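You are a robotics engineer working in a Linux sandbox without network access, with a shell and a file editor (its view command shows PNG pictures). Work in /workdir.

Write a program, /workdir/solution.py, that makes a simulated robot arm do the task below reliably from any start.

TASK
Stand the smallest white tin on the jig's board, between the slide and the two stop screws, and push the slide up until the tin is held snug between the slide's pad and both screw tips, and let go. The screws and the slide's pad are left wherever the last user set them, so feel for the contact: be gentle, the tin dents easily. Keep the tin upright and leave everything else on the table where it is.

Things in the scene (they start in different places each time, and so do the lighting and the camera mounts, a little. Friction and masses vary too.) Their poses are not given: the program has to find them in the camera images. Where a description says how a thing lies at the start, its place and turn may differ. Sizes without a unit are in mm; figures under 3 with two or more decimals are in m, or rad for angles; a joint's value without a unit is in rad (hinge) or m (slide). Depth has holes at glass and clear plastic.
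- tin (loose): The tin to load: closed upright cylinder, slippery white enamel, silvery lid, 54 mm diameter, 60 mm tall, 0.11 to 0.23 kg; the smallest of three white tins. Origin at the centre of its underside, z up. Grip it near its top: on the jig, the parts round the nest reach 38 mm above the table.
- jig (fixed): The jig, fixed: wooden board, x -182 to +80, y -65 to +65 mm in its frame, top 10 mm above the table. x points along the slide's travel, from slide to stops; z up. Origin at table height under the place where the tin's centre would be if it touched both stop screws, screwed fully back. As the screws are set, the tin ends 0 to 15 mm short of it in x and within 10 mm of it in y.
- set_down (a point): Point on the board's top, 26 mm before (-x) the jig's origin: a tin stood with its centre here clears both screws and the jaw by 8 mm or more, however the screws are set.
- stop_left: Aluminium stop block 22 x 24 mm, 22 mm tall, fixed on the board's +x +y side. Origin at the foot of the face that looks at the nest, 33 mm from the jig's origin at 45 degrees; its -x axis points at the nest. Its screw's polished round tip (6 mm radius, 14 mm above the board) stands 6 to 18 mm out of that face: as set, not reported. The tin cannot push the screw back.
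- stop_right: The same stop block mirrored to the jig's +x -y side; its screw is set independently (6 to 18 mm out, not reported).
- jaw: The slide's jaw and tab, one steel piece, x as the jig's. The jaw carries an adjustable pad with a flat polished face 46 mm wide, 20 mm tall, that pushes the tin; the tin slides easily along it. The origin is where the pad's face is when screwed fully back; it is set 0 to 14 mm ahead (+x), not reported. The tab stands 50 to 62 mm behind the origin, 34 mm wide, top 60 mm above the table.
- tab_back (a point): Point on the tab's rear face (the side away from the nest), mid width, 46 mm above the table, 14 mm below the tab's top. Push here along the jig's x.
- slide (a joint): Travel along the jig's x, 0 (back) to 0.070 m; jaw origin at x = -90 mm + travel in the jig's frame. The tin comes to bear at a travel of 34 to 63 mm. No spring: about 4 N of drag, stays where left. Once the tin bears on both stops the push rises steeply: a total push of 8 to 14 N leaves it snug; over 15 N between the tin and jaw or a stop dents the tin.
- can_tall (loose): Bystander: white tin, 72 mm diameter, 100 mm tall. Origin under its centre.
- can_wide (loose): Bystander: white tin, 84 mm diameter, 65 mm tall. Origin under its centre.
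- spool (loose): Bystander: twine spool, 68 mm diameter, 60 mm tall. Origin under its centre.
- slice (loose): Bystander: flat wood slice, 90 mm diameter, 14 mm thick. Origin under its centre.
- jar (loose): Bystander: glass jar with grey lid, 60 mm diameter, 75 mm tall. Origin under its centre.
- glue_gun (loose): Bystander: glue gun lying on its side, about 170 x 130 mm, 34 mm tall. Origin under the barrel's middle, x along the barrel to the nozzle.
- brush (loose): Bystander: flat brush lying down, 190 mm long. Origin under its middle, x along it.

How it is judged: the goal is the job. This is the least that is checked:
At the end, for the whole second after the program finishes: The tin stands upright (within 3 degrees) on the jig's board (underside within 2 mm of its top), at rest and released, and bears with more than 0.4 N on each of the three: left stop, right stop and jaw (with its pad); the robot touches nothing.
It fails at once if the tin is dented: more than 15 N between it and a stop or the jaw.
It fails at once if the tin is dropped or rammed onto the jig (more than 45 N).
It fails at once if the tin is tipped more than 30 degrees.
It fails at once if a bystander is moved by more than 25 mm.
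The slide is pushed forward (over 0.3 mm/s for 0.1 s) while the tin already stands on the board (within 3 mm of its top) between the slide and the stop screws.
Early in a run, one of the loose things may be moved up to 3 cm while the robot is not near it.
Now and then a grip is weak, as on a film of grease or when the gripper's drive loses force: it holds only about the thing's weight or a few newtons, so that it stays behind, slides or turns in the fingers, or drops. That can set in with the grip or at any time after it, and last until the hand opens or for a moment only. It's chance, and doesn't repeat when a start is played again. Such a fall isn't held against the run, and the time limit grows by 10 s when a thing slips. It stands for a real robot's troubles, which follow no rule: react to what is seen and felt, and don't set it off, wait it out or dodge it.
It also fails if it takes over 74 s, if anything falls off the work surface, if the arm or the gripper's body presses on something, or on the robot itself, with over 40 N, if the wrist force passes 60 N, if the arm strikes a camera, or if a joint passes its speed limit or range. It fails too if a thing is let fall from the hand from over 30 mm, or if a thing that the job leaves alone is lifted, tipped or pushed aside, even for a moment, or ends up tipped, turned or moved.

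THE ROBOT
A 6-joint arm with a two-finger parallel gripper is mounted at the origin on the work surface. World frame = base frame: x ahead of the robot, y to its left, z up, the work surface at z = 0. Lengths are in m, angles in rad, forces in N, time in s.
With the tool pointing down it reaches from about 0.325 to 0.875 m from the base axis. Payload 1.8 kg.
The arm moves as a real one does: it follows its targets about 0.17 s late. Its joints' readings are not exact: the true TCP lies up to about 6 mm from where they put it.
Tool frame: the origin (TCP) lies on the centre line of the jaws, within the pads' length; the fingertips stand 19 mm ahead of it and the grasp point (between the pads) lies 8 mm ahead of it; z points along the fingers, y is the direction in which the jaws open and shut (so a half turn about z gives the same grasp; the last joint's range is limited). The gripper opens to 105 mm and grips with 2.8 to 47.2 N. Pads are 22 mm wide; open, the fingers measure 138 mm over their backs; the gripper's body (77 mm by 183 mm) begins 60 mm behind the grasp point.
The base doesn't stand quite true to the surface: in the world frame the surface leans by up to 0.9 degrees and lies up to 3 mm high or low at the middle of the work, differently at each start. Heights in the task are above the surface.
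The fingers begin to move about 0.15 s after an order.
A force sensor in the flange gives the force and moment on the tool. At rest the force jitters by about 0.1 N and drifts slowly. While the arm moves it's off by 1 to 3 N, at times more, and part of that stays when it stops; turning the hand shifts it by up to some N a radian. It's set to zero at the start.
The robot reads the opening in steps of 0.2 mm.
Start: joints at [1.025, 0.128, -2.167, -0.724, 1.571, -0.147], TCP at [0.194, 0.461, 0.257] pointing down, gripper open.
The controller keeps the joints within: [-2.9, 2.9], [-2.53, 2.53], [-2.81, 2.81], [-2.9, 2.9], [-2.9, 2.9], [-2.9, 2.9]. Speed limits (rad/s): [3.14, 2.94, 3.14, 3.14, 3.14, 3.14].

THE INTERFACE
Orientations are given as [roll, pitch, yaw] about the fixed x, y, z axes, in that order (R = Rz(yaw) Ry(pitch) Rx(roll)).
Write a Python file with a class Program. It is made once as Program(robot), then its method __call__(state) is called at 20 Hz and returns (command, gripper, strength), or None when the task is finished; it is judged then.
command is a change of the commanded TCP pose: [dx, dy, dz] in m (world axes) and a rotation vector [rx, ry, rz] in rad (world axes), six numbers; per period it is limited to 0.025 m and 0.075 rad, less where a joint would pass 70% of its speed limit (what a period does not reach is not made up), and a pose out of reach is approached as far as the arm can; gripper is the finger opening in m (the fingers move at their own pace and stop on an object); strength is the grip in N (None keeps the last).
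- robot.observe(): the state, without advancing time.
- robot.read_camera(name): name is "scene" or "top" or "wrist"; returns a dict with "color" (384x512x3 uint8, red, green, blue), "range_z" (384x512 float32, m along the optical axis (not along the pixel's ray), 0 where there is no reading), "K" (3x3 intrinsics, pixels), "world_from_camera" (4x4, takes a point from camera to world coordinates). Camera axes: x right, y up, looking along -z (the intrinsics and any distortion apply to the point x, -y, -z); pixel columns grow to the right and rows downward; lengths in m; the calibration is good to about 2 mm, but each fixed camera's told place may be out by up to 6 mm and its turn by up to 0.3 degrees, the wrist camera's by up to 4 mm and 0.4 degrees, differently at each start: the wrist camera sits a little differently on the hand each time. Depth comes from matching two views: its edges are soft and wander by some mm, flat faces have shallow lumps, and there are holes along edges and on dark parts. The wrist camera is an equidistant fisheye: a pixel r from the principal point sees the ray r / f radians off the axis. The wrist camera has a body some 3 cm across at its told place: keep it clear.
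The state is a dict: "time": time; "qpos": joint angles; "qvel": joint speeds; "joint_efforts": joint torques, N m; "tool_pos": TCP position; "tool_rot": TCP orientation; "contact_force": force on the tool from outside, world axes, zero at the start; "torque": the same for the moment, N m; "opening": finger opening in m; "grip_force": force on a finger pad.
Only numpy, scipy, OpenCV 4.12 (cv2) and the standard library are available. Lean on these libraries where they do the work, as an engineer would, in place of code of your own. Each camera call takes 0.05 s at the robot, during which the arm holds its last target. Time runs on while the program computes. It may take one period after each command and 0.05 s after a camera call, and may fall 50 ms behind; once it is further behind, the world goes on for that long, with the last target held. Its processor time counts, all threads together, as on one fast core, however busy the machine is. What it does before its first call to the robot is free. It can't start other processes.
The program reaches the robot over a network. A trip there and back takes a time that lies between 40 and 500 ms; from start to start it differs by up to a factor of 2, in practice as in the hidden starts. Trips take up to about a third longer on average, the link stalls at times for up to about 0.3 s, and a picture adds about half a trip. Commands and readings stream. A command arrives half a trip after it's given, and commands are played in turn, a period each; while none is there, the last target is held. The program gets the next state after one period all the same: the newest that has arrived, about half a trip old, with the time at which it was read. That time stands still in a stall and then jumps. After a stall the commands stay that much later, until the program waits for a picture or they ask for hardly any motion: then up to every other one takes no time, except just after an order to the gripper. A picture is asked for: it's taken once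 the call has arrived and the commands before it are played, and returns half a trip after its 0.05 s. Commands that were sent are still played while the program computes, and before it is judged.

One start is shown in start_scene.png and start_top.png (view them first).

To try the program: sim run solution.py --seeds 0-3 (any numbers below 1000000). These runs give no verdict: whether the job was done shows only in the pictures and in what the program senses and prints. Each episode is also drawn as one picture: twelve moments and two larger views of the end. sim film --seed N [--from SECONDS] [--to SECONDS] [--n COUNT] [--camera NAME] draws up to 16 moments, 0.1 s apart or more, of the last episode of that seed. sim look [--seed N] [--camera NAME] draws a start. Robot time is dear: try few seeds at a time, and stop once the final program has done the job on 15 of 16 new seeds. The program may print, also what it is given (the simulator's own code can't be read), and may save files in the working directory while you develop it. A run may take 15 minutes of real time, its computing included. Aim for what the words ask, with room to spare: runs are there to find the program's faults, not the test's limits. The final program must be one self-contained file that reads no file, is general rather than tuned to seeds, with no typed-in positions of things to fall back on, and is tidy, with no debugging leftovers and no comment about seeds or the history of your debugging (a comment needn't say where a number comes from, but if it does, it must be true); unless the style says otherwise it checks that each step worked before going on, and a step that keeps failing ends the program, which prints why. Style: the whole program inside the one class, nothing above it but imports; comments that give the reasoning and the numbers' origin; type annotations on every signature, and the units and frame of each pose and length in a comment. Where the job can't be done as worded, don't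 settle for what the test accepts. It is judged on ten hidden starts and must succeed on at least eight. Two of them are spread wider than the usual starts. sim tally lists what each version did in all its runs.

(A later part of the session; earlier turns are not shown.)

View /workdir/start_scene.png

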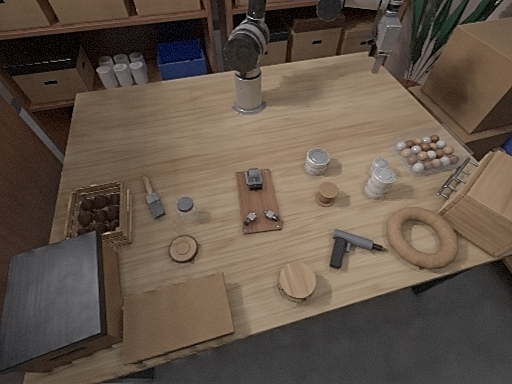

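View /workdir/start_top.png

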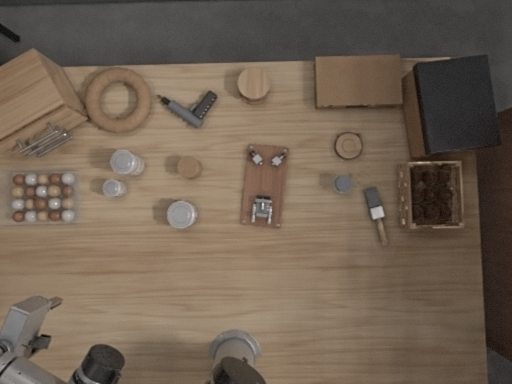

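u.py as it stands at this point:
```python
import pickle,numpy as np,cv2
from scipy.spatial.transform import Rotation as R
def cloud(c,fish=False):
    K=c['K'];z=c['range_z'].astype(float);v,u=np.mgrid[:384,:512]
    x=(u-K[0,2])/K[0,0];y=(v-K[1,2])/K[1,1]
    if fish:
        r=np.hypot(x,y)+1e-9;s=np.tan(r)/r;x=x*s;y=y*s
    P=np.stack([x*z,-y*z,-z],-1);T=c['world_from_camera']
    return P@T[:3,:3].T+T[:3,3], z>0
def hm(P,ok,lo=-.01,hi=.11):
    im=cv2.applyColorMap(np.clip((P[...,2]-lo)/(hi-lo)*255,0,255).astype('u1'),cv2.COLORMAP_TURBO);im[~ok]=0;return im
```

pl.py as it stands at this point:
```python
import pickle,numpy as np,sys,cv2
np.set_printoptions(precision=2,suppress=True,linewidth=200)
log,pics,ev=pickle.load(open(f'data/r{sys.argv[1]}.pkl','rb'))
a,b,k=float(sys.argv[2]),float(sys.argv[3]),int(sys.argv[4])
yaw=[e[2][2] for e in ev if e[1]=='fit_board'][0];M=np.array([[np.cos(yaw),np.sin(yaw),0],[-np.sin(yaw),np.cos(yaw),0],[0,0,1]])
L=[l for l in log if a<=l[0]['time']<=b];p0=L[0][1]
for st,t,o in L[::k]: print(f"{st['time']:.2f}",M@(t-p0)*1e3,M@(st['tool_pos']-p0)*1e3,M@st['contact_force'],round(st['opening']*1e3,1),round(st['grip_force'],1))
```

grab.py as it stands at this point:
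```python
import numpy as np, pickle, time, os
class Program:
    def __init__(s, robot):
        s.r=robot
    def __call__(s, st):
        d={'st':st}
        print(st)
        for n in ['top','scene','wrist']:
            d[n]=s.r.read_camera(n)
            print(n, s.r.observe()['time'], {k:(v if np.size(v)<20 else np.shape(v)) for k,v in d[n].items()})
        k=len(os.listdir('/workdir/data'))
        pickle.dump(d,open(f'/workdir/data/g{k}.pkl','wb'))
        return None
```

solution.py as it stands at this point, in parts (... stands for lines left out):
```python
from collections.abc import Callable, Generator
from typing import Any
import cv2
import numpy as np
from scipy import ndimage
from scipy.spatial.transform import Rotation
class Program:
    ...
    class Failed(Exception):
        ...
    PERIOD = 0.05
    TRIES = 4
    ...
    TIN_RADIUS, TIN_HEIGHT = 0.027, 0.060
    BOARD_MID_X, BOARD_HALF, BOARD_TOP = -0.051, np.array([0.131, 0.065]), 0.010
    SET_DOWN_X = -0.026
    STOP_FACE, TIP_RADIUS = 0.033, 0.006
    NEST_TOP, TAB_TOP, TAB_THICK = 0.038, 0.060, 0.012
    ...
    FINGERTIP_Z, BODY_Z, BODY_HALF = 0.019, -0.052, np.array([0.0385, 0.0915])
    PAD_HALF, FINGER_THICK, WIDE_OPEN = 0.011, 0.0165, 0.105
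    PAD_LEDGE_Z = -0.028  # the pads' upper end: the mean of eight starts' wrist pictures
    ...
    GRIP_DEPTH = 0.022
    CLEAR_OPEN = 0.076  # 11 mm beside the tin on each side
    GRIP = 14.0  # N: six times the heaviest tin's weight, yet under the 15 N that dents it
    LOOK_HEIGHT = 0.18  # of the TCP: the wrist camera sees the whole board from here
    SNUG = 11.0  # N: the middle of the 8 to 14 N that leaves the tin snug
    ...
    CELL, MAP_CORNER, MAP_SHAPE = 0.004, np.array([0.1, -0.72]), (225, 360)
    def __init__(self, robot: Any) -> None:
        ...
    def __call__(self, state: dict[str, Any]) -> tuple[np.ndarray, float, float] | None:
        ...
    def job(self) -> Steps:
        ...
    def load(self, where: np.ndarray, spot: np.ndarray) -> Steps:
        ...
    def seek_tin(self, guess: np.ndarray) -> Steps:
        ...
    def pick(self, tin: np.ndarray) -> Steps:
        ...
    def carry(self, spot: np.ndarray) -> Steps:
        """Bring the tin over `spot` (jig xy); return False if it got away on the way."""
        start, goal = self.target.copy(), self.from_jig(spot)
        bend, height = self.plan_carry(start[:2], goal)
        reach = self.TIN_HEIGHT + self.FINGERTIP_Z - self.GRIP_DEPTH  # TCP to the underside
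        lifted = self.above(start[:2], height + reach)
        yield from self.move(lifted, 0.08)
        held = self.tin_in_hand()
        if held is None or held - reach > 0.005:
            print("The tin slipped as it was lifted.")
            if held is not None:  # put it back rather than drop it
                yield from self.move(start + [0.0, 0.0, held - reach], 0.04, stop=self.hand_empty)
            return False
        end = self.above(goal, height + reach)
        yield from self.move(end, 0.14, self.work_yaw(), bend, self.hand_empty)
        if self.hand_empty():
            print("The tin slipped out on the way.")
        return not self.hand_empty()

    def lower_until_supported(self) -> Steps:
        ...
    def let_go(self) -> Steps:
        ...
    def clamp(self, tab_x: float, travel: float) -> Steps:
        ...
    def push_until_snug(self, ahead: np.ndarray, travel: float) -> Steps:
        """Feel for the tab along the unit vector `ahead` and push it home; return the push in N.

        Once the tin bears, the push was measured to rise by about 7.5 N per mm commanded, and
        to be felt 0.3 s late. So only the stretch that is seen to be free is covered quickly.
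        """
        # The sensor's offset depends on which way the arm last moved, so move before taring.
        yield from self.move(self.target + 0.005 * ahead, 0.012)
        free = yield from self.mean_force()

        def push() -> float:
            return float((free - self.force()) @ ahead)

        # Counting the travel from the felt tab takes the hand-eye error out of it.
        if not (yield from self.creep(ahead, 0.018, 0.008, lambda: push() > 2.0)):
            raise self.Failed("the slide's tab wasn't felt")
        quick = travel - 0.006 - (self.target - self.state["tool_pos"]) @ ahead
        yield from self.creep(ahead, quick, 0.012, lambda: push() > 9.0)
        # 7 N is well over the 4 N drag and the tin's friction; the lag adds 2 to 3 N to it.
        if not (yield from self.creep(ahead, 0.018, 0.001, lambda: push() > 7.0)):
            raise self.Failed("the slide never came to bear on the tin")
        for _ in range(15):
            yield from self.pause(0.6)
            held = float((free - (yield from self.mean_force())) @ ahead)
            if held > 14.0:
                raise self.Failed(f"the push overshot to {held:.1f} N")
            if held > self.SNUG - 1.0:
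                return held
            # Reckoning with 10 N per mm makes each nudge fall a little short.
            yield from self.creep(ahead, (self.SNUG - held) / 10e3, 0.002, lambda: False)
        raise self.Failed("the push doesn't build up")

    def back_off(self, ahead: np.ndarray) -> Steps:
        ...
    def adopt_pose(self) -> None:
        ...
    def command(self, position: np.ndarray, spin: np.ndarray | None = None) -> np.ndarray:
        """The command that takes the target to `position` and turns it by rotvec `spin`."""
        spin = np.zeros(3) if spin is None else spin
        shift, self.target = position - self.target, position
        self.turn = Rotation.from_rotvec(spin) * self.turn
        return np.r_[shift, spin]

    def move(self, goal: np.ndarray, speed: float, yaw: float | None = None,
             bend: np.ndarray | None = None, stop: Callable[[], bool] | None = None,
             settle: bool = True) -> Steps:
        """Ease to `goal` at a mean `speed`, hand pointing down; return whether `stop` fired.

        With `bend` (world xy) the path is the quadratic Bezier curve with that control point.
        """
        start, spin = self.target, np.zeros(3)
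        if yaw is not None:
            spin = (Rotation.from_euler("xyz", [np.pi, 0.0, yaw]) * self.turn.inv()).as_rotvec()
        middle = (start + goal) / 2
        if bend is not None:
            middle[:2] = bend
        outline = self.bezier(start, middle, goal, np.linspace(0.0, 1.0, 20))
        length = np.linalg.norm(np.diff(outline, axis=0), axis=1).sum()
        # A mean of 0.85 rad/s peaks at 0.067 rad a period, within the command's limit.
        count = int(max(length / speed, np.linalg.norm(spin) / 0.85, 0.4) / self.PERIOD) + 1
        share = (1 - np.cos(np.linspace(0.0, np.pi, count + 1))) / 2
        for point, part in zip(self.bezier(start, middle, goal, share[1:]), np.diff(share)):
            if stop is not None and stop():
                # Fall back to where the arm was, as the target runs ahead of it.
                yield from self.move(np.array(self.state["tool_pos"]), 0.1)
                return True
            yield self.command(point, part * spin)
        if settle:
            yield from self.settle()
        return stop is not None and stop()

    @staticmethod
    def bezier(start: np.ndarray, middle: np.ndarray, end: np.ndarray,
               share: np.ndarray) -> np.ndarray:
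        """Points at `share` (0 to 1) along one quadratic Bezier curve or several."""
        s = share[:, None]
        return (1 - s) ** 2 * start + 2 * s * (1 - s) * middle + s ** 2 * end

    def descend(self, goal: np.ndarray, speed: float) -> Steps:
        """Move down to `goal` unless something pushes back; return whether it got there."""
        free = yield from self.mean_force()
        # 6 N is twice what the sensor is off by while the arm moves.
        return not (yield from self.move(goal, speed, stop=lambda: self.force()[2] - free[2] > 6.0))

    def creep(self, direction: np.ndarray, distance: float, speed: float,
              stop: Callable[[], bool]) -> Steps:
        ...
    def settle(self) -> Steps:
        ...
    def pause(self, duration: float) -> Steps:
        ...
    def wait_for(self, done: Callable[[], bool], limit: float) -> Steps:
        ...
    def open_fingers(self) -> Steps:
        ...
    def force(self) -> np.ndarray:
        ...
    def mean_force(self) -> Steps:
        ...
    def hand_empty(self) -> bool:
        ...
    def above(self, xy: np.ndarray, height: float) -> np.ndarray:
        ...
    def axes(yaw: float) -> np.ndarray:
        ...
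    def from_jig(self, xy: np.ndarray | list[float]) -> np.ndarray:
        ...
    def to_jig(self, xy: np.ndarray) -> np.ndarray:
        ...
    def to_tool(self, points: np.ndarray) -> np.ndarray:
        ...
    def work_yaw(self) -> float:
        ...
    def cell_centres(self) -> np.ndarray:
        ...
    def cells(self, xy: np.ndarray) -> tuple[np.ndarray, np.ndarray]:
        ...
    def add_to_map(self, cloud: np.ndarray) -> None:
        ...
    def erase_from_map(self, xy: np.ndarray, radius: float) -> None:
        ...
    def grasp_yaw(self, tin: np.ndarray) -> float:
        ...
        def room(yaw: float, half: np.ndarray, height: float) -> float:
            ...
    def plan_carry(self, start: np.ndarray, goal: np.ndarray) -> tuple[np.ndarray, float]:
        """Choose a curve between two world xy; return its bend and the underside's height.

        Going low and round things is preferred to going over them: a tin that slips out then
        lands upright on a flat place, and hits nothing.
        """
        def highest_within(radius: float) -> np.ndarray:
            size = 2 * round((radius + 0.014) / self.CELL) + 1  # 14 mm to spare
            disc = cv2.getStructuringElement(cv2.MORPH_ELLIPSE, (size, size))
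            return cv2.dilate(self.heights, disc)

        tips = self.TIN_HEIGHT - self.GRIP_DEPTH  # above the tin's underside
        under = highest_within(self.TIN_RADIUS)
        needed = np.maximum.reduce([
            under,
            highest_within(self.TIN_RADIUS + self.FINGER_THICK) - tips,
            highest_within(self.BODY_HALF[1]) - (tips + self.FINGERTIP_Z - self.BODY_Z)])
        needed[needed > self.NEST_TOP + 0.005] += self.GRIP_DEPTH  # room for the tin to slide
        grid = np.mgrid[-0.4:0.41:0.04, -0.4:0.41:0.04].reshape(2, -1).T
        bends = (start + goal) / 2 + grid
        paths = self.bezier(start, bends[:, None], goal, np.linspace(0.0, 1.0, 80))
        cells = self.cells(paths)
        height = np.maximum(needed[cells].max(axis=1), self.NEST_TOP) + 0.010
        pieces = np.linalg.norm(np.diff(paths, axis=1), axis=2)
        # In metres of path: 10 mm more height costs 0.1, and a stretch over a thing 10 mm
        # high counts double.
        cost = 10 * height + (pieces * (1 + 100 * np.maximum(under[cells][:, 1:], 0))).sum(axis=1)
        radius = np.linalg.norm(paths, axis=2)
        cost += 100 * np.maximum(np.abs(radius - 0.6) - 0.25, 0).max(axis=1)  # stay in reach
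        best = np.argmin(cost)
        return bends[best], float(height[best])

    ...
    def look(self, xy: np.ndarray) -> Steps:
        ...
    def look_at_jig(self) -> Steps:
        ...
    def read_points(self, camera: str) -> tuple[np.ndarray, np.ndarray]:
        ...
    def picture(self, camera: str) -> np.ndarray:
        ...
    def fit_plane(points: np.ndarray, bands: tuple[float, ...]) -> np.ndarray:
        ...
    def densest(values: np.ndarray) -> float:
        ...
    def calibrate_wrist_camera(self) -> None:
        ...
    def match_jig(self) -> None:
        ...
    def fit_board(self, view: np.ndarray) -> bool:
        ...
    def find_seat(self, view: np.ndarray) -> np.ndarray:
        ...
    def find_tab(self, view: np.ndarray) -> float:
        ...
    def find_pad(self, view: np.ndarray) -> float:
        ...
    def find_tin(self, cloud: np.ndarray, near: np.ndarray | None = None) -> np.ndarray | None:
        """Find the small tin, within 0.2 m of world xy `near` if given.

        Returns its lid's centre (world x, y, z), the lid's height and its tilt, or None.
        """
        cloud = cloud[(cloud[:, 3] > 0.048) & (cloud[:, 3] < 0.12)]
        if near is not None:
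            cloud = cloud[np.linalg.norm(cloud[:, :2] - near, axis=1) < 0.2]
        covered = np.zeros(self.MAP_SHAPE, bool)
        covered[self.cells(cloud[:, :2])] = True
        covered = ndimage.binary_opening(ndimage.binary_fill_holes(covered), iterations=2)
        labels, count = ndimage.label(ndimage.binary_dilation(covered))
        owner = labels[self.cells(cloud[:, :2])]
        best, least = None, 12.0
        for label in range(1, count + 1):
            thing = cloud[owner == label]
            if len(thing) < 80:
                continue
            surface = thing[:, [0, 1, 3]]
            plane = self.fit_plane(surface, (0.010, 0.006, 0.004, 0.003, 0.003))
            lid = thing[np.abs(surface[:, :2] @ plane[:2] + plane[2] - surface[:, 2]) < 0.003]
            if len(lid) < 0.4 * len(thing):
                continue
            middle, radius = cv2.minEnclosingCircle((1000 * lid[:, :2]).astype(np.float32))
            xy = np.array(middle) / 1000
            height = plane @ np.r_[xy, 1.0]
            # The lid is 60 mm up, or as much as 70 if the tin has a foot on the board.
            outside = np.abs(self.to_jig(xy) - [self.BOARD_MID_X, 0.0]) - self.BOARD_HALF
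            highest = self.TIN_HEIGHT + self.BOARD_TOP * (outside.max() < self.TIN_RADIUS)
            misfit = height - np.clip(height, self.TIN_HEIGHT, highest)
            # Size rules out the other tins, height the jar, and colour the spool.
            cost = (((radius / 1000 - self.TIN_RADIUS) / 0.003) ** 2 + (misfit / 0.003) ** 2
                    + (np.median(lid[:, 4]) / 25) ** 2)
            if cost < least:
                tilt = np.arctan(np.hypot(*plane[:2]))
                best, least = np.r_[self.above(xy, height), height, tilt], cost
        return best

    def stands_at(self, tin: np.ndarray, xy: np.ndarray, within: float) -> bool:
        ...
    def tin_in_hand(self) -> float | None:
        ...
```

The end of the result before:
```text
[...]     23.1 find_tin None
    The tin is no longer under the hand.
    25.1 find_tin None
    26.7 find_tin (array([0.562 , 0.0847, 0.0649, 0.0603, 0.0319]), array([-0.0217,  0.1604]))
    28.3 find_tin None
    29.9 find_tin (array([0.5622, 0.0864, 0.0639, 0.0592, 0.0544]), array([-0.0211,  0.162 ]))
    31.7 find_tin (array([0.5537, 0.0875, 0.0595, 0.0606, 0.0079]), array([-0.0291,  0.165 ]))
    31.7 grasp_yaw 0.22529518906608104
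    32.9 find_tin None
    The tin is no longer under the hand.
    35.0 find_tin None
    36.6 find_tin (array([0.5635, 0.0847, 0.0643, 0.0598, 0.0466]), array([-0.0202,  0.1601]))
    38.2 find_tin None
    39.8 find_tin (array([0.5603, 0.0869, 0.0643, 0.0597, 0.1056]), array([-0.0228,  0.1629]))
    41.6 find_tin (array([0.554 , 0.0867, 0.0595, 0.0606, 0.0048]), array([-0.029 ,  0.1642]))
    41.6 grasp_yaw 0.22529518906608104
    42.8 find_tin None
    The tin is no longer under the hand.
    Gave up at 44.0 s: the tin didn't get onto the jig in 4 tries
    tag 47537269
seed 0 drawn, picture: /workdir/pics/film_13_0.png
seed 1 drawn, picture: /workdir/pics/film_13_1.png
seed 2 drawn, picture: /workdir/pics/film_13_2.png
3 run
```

```bash
cd /workdir; python3 - <<'E'
from u import *
ims=[];hs=[]
for tag,i in (('48230884',3),('48230884',4),('47537269',3)):
    log,pics,ev=pickle.load(open(f'/workdir/data/r{tag}.pkl','rb'))
    ims.append(pics[i][1]['color'][...,::-1]);hs.append(hm(*cloud(pics[i][1],pics[i][0]=='wrist')))
cv2.imwrite('/workdir/a.png',np.vstack([np.hstack(ims),np.hstack(hs)]))
E
python3 pl.py 48498685 28 46 6
```

View /workdir/a.png

```text
28.00 [0. 0. 0.] [0.21 0.14 0.88] [ 3.74 -5.04  0.15] 0.4 0.0
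28.30 [ 2.4   0.   -0.01] [0.41 0.36 0.8 ] [ 3.78 -4.81  0.12] 0.4 0.0
28.60 [ 4.8   0.   -0.01] [2.57 0.27 1.2 ] [ 4.35 -5.11 -0.22] 0.4 0.0
28.90 [ 7.2   0.   -0.02] [4.79 0.41 0.72] [ 3.74 -5.27  0.14] 0.4 0.0
29.20 [10.4   0.   -0.03] [6.75 0.43 0.66] [-0.26 -5.6   0.99] 0.4 2.0
29.50 [14.    0.   -0.04] [10.13  0.41  0.62] [-0.14 -4.32  1.28] 0.4 2.0
29.80 [17.6   0.   -0.05] [13.69  0.4   0.64] [-0.4  -5.03 -0.28] 0.4 2.0
30.10 [21.2   0.   -0.06] [17.28  0.38  0.63] [-0.28 -5.87 -1.24] 0.4 2.0
30.40 [23.    0.   -0.07] [20.76  0.38  0.63] [ 0.23 -6.07 -2.87] 0.4 2.0
30.70 [26.6   0.   -0.08] [22.68  0.39  0.63] [-0.2  -5.91 -3.73] 0.4 2.0
31.00 [30.2   0.   -0.09] [26.28  0.38  0.72] [-0.41 -6.03 -3.59] 0.4 2.0
31.30 [33.8  0.  -0.1] [29.9   0.38  0.73] [-0.12 -5.49 -3.93] 0.4 2.0
31.60 [37.4   0.   -0.11] [33.51  0.35  0.73] [-0.32 -5.86 -4.32] 0.4 2.0
31.90 [41.    0.   -0.13] [37.17  0.36  0.78] [-0.23 -5.29 -4.42] 0.4 2.0
32.20 [44.6   0.   -0.14] [40.77  0.33  0.79] [-0.48 -5.08 -3.54] 0.4 2.2
32.50 [48.2   0.   -0.15] [44.4   0.32  0.77] [-0.6  -4.9  -3.79] 0.4 2.2
32.80 [50.7   0.   -0.15] [48.    0.33  0.74] [-0.64 -5.85 -3.92] 0.4 2.2
33.10 [51.    0.   -0.16] [50.89  0.31  0.74] [-0.53 -6.03 -3.44] 0.4 2.2
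33.40 [51.3   0.   -0.16] [51.3   0.35  0.72] [-0.3  -6.24 -4.25] 0.4 2.2
33.70 [51.6   0.   -0.16] [51.68  0.34  0.78] [-0.2  -6.29 -3.65] 0.4 2.2
34.00 [51.9   0.   -0.16] [52.01  0.35  0.81] [-0.37 -6.49 -2.07] 0.4 2.2
34.30 [52.2   0.   -0.16] [52.28  0.34  0.84] [-0.44 -6.2  -3.17] 0.4 2.2
34.60 [52.5  -0.   -0.16] [52.49  0.34  0.85] [-0.5  -6.42 -4.09] 0.4 2.2
34.90 [52.8  -0.   -0.16] [53.21  0.36  0.88] [-0.78 -4.95  0.38] 0.4 2.2
35.20 [53.1  -0.   -0.16] [53.3   0.34  0.89] [-0.51 -4.17 -0.65] 0.4 2.2
35.50 [53.4  -0.   -0.16] [53.47  0.31  0.86] [-0.35 -1.99  2.19] 0.4 2.2
35.80 [53.7  -0.   -0.16] [53.65  0.29  0.87] [-0.45 -1.34  1.65] 0.4 2.2
36.10 [54.   -0.   -0.16] [54.22  0.31  0.85] [-0.63 -4.81  2.71] 0.4 2.2
36.40 [54.3  -0.   -0.17] [54.53  0.33  0.86] [-0.17 -5.56  1.53] 0.4 2.2
36.70 [54.6  -0.   -0.17] [54.75  0.33  0.83] [-0.64 -5.83  2.93] 0.4 2.2
37.00 [54.9  -0.   -0.17] [55.05  0.33  0.84] [-0.23 -5.84  2.29] 0.4 2.2
37.30 [55.2  -0.   -0.17] [55.27  0.33  0.87] [-0.37 -6.88  1.06] 0.4 2.2
37.60 [55.5  -0.   -0.17] [55.65  0.32  0.81] [-0.69 -5.73  3.89] 0.4 2.2
37.90 [55.8  -0.   -0.17] [56.    0.32  0.82] [-0.8  -6.65  3.4 ] 0.4 2.2
38.20 [56.1  -0.   -0.17] [56.19  0.32  0.81] [-0.47 -6.55  3.77] 0.4 2.2
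38.50 [56.4  -0.   -0.17] [56.41  0.33  0.83] [-0.27 -6.62  2.79] 0.4 2.2
38.80 [56.7  -0.   -0.17] [56.81  0.34  0.65] [-0.23 -5.93  4.41] 0.4 2.2
39.10 [57.   -0.   -0.17] [56.96  0.36  0.56] [-0.39 -6.14  2.73] 0.4 2.2
39.40 [57.3  -0.   -0.17] [57.23  0.37  0.57] [-0.45 -6.48  3.  ] 0.4 2.2
39.70 [57.6  -0.   -0.18] [57.42  0.34  0.58] [-1.11 -6.77  2.38] 0.4 2.5
40.00 [57.9  -0.   -0.18] [57.62  0.36  0.59] [-1.   -6.67  1.62] 0.4 2.6
40.30 [58.2  -0.   -0.18] [57.78  0.35  0.6 ] [-2.28 -6.61  1.81] 0.4 3.1
40.60 [58.35 -0.   -0.18] [57.9   0.36  0.59] [-3.84 -5.99  3.19] 0.4 4.0
40.90 [58.35 -0.   -0.18] [57.95  0.36  0.57] [-4.91 -6.22  4.28] 0.4 4.5
41.20 [58.35 -0.   -0.18] [57.95  0.38  0.56] [-5.07 -5.75  4.16] 0.4 4.6
41.50 [58.56 -0.   -0.18] [57.96  0.35  0.57] [-5.39 -5.92  4.2 ] 0.4 4.6
41.80 [58.56 -0.   -0.18] [57.96  0.34  0.58] [-5.09 -6.18  4.5 ] 0.4 4.6
42.10 [58.56 -0.   -0.18] [57.95  0.37  0.55] [-5.17 -6.05  4.17] 0.4 4.6
42.40 [58.76 -0.   -0.18] [57.95  0.35  0.56] [-5.22 -5.82  4.34] 0.4 4.6
42.70 [58.76 -0.   -0.18] [57.96  0.38  0.56] [-5.12 -6.01  4.31] 0.4 4.6
43.00 [58.76 -0.   -0.18] [57.94  0.38  0.55] [-5.3  -6.15  4.34] 0.4 4.6
43.30 [58.96 -0.   -0.18] [57.95  0.36  0.57] [-5.24 -6.18  4.45] 0.4 4.6
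43.60 [58.97 -0.   -0.18] [58.06  0.32  0.52] [-8.35 -2.65  7.87] 0.4 6.0
43.88 [58.97 -0.   -0.18] [58.1   0.32  0.54] [-8.23 -2.54  8.12] 0.4 6.1
44.20 [58.97 -0.   -0.18] [58.09  0.32  0.54] [-8.36 -2.13  8.16] 0.4 6.1
44.50 [55.86 -0.   -0.17] [58.09  0.32  0.54] [-8.19 -2.36  8.25] 0.4 6.1
44.80 [51.36 -0.   -0.16] [58.08  0.32  0.53] [-8.47 -2.33  8.2 ] 0.4 6.1
45.10 [50.97 -0.   -0.16] [54.66  2.99 -0.81] [ 3.96 -5.13 -0.16] 0.4 0.0
45.40 [50.97 -0.   -0.16] [51.63  2.05 -1.53] [ 4.05 -5.11  0.27] 0.4 0.0
45.70 [50.97 -0.    2.87] [51.41  0.48  0.53] [ 3.92 -5.2   0.22] 0.4 0.0
46.00 [50.97 -0.   38.5 ] [52.25 -0.26  4.92] [ 4.27 -5.38 -0.11] 0.4 0.0
```

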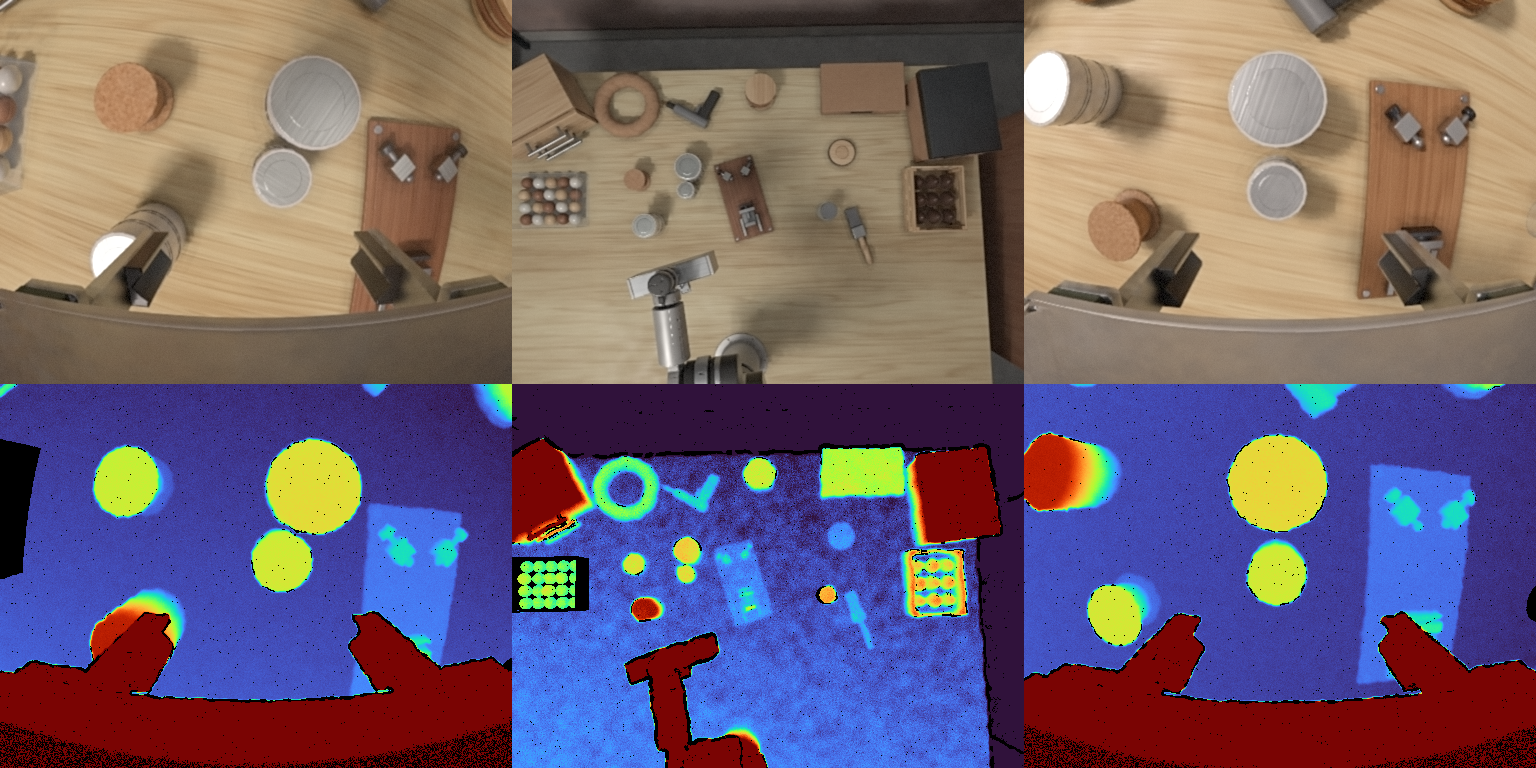

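```bash
cd /workdir; cat > ed.py <<'E'
s=open('solution.py').read()
def rep(a,b):
    global s
    assert s.count(a)==1,(s.count(a),a)
    s=s.replace(a,b)
def between(a,b,new):
    global s
    i=s.index(a);j=s.index(b,i);s=s[:i]+new+s[j:]
def save(): open('solution.py','w').write(s)
E
python3 - <<'E'
from ed import *
between('        covered = ndimage.binary_opening(ndimage.binary_fill_holes','        best, least = None','''        # Things may touch, but their cores (over 18 mm from any edge) don't: share each cell
        # out to the nearest core.
        cores = ndimage.distance_transform_edt(ndimage.binary_fill_holes(covered)) > 4.5
        labels, count = ndimage.label(cores, np.ones((3, 3)))
        distance, nearest = ndimage.distance_transform_edt(~cores, return_indices=True)
        owner = (labels[tuple(nearest)] * (distance < 6))[self.cells(cloud[:, :2])]
''')
rep('''             bend: np.ndarray | None = None, stop''','''             bends: np.ndarray | None = None, stop''')
rep('''With `bend` (world xy) the path is the quadratic Bezier curve with that control point.''','''With `bends` (two world xy) the path is the Bezier curve with those control points.''')
between('        middle = (start + goal) / 2\n','        length =','''        corners = np.linspace(start, goal, 4)
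        if bends is not None:
            corners[1:3, :2] = bends
        outline = self.bezier(corners, np.linspace(0.0, 1.0, 20))
''')
rep('''        start, spin = self.target, np.zeros(3)''','''        spin = np.zeros(3)''')
rep('np.linspace(start, goal, 4)','np.linspace(self.target, goal, 4)')
rep('self.bezier(start, middle, goal, share[1:])','self.bezier(corners, share[1:])')
between('    def bezier','    def descend','''    def bezier(corners: np.ndarray, share: np.ndarray) -> np.ndarray:
        """Points at `share` (0 to 1) along cubic Bezier curves, each given by four `corners`."""
        rest = 1 - share
        return np.c_[rest ** 3, 3 * rest ** 2 * share, 3 * rest * share ** 2, share ** 3] @ corners

''')
rep('bend, height = self.plan_carry','bends, height = self.plan_carry')
rep('self.work_yaw(), bend, self','self.work_yaw(), bends, self')
rep('return its bend and','return its bends and')
between('        grid = np.mgrid[-0.4','        pieces =','''        # The curves tried leave and arrive in 16 directions, each with four lengths of swing.
        swings = np.array([length * self.axes(angle)[:, 0] for length in (0.04, 0.12, 0.22, 0.34)
                           for angle in np.arange(16) * np.pi / 8])
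        corners = np.array([[start, start + out, goal + back, goal]
                            for out in swings for back in swings])
        paths = self.bezier(corners, np.linspace(0.0, 1.0, 70))
        cells = self.cells(paths)
        # The tin may start close beside something: it has 20 mm to get its distance.
        under_way = np.linalg.norm(paths - start, axis=2) > 0.02
        height = np.maximum((needed[cells] * under_way).max(axis=1), self.NEST_TOP) + 0.010
''')
rep('return bends[best], float','return corners[best, 1:3], float')
rep('''        # 7 N is well over the 4 N drag and the tin's friction; the lag adds 2 to 3 N to it.
        if not (yield from self.creep(ahead, 0.018, 0.001, lambda: push() > 7.0)):''','''        # At 1 mm/s the lag adds 2 to 2.5 N to the push at which the arm is told to stop.
        if not (yield from self.creep(ahead, 0.018, 0.001, lambda: push() > self.SNUG - 2.5)):''')
rep('held > self.SNUG - 1.0','held > self.SNUG - 1.7')
save()
E
cat > off2.py <<'E'
import pickle,numpy as np,time,glob,cv2
from solution import Program
np.set_printoptions(precision=4,suppress=True,linewidth=200)
class Rb:
    def read_camera(s,n): return s.c
rb=Rb();ims=[]
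for f in sorted(glob.glob('data/r*.pkl')):
    log,pics,ev=pickle.load(open(f,'rb'));p=Program(rb);print(f)
    _,rb.c,p.state=pics[0];p.calibrate_wrist_camera()
    _,rb.c,p.state=pics[1];o=p.picture('top');p.add_to_map(o);p.match_jig();tin=p.find_tin(o);print(tin);p.erase_from_map(tin[:2],.037)
    for i,(n,rb.c,p.state) in enumerate(pics[2:],2):
        v=p.picture(n);t=p.find_tin(v,tin[:2] if n=='wrist' else None)
        if i==2:p.add_to_map(v);p.fit_board(v)
        if i==3:
            p.add_to_map(v);p.erase_from_map(t[:2],.034);t0=time.process_time();g=p.from_jig([-.026,0]);b,h=p.plan_carry(t[:2],g);print('plan',h,p.grasp_yaw(t),time.process_time()-t0)
            im=cv2.applyColorMap(np.clip(p.heights/.11*255,0,255).astype('u1'),cv2.COLORMAP_TURBO)
            im[p.cells(p.bezier(np.array([t[:2],*b,g]),np.linspace(0,1,200)))]=255;ims.append(cv2.resize(im[::-1,::-1],None,fx=2,fy=2))
        if 2<i<12:print('  ',n,t)
for k in range(8):
    d=pickle.load(open(f'data/g{k}.pkl','rb'));p=Program(rb);p.state=d['st'];rb.c=d['top'];o=p.picture('top');p.add_to_map(o);p.match_jig();print(p.find_tin(o))
cv2.imwrite('a.png',np.vstack([np.hstack(ims[:2]),np.hstack(ims[2:4])]))
E
python3 off2.py
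```

View /workdir/a.png

```text
data/r47343006.pkl
[0.4267 0.2856 0.0595 0.061  0.0375]
plan 0.04800000041723251 -0.9908484497385324 0.25294334299999965
   wrist [0.4406 0.2806 0.0567 0.0606 0.0076]
   wrist None
   wrist None
   wrist None
   wrist None
   wrist None
   wrist None
   wrist None
data/r47537269.pkl
[0.5447 0.0754 0.0646 0.0603 0.0695]
plan 0.04800000041723251 0.22529518906608104 0.244740481
   wrist [0.5529 0.0862 0.0596 0.0607 0.001 ]
   top [0.5636 0.0861 0.0652 0.0605 0.0783]
   wrist [0.5531 0.0872 0.0595 0.0606 0.0103]
   wrist [0.5525 0.0864 0.0596 0.0606 0.0027]
   wrist [0.5534 0.0866 0.0595 0.0607 0.0065]
   top [0.5608 0.0856 0.0641 0.0596 0.073 ]
   wrist [0.5531 0.0872 0.0595 0.0606 0.006 ]
   top [0.5622 0.084  0.0644 0.0598 0.0384]
   wrist [0.5531 0.0871 0.0595 0.0606 0.0033]
data/r48230884.pkl
[0.5176 0.178  0.061  0.0598 0.0521]
plan 0.04800000041723251 0.10292341967488763 0.22542360599999967
   wrist [0.544  0.1638 0.0583 0.0606 0.0087]
   top [0.5404 0.1709 0.0613 0.0604 0.0295]
data/r48498685.pkl
[0.4876 0.3009 0.0698 0.0599 0.0703]
plan 0.048764169216156006 0.27961740023037907 0.22231053199999984
   wrist [0.481  0.2862 0.0655 0.0601 0.0059]
   wrist [0.48   0.2859 0.0652 0.0601 0.0005]
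   wrist None
   wrist [0.5797 0.1539 0.071  0.0652 0.0148]
   wrist None
   wrist None
[0.4877 0.3028 0.0707 0.0606 0.0953]
[0.4265 0.2859 0.059  0.0605 0.0792]
[0.5457 0.0745 0.0636 0.0593 0.0254]
[0.5178 0.178  0.0616 0.0605 0.0334]
[0.4977 0.0945 0.0617 0.0591 0.0862]
[0.4845 0.3985 0.0575 0.0587 0.1205]
[0.4436 0.2261 0.0661 0.0601 0.0655]
[0.5732 0.0684 0.0608 0.0599 0.0507]
```

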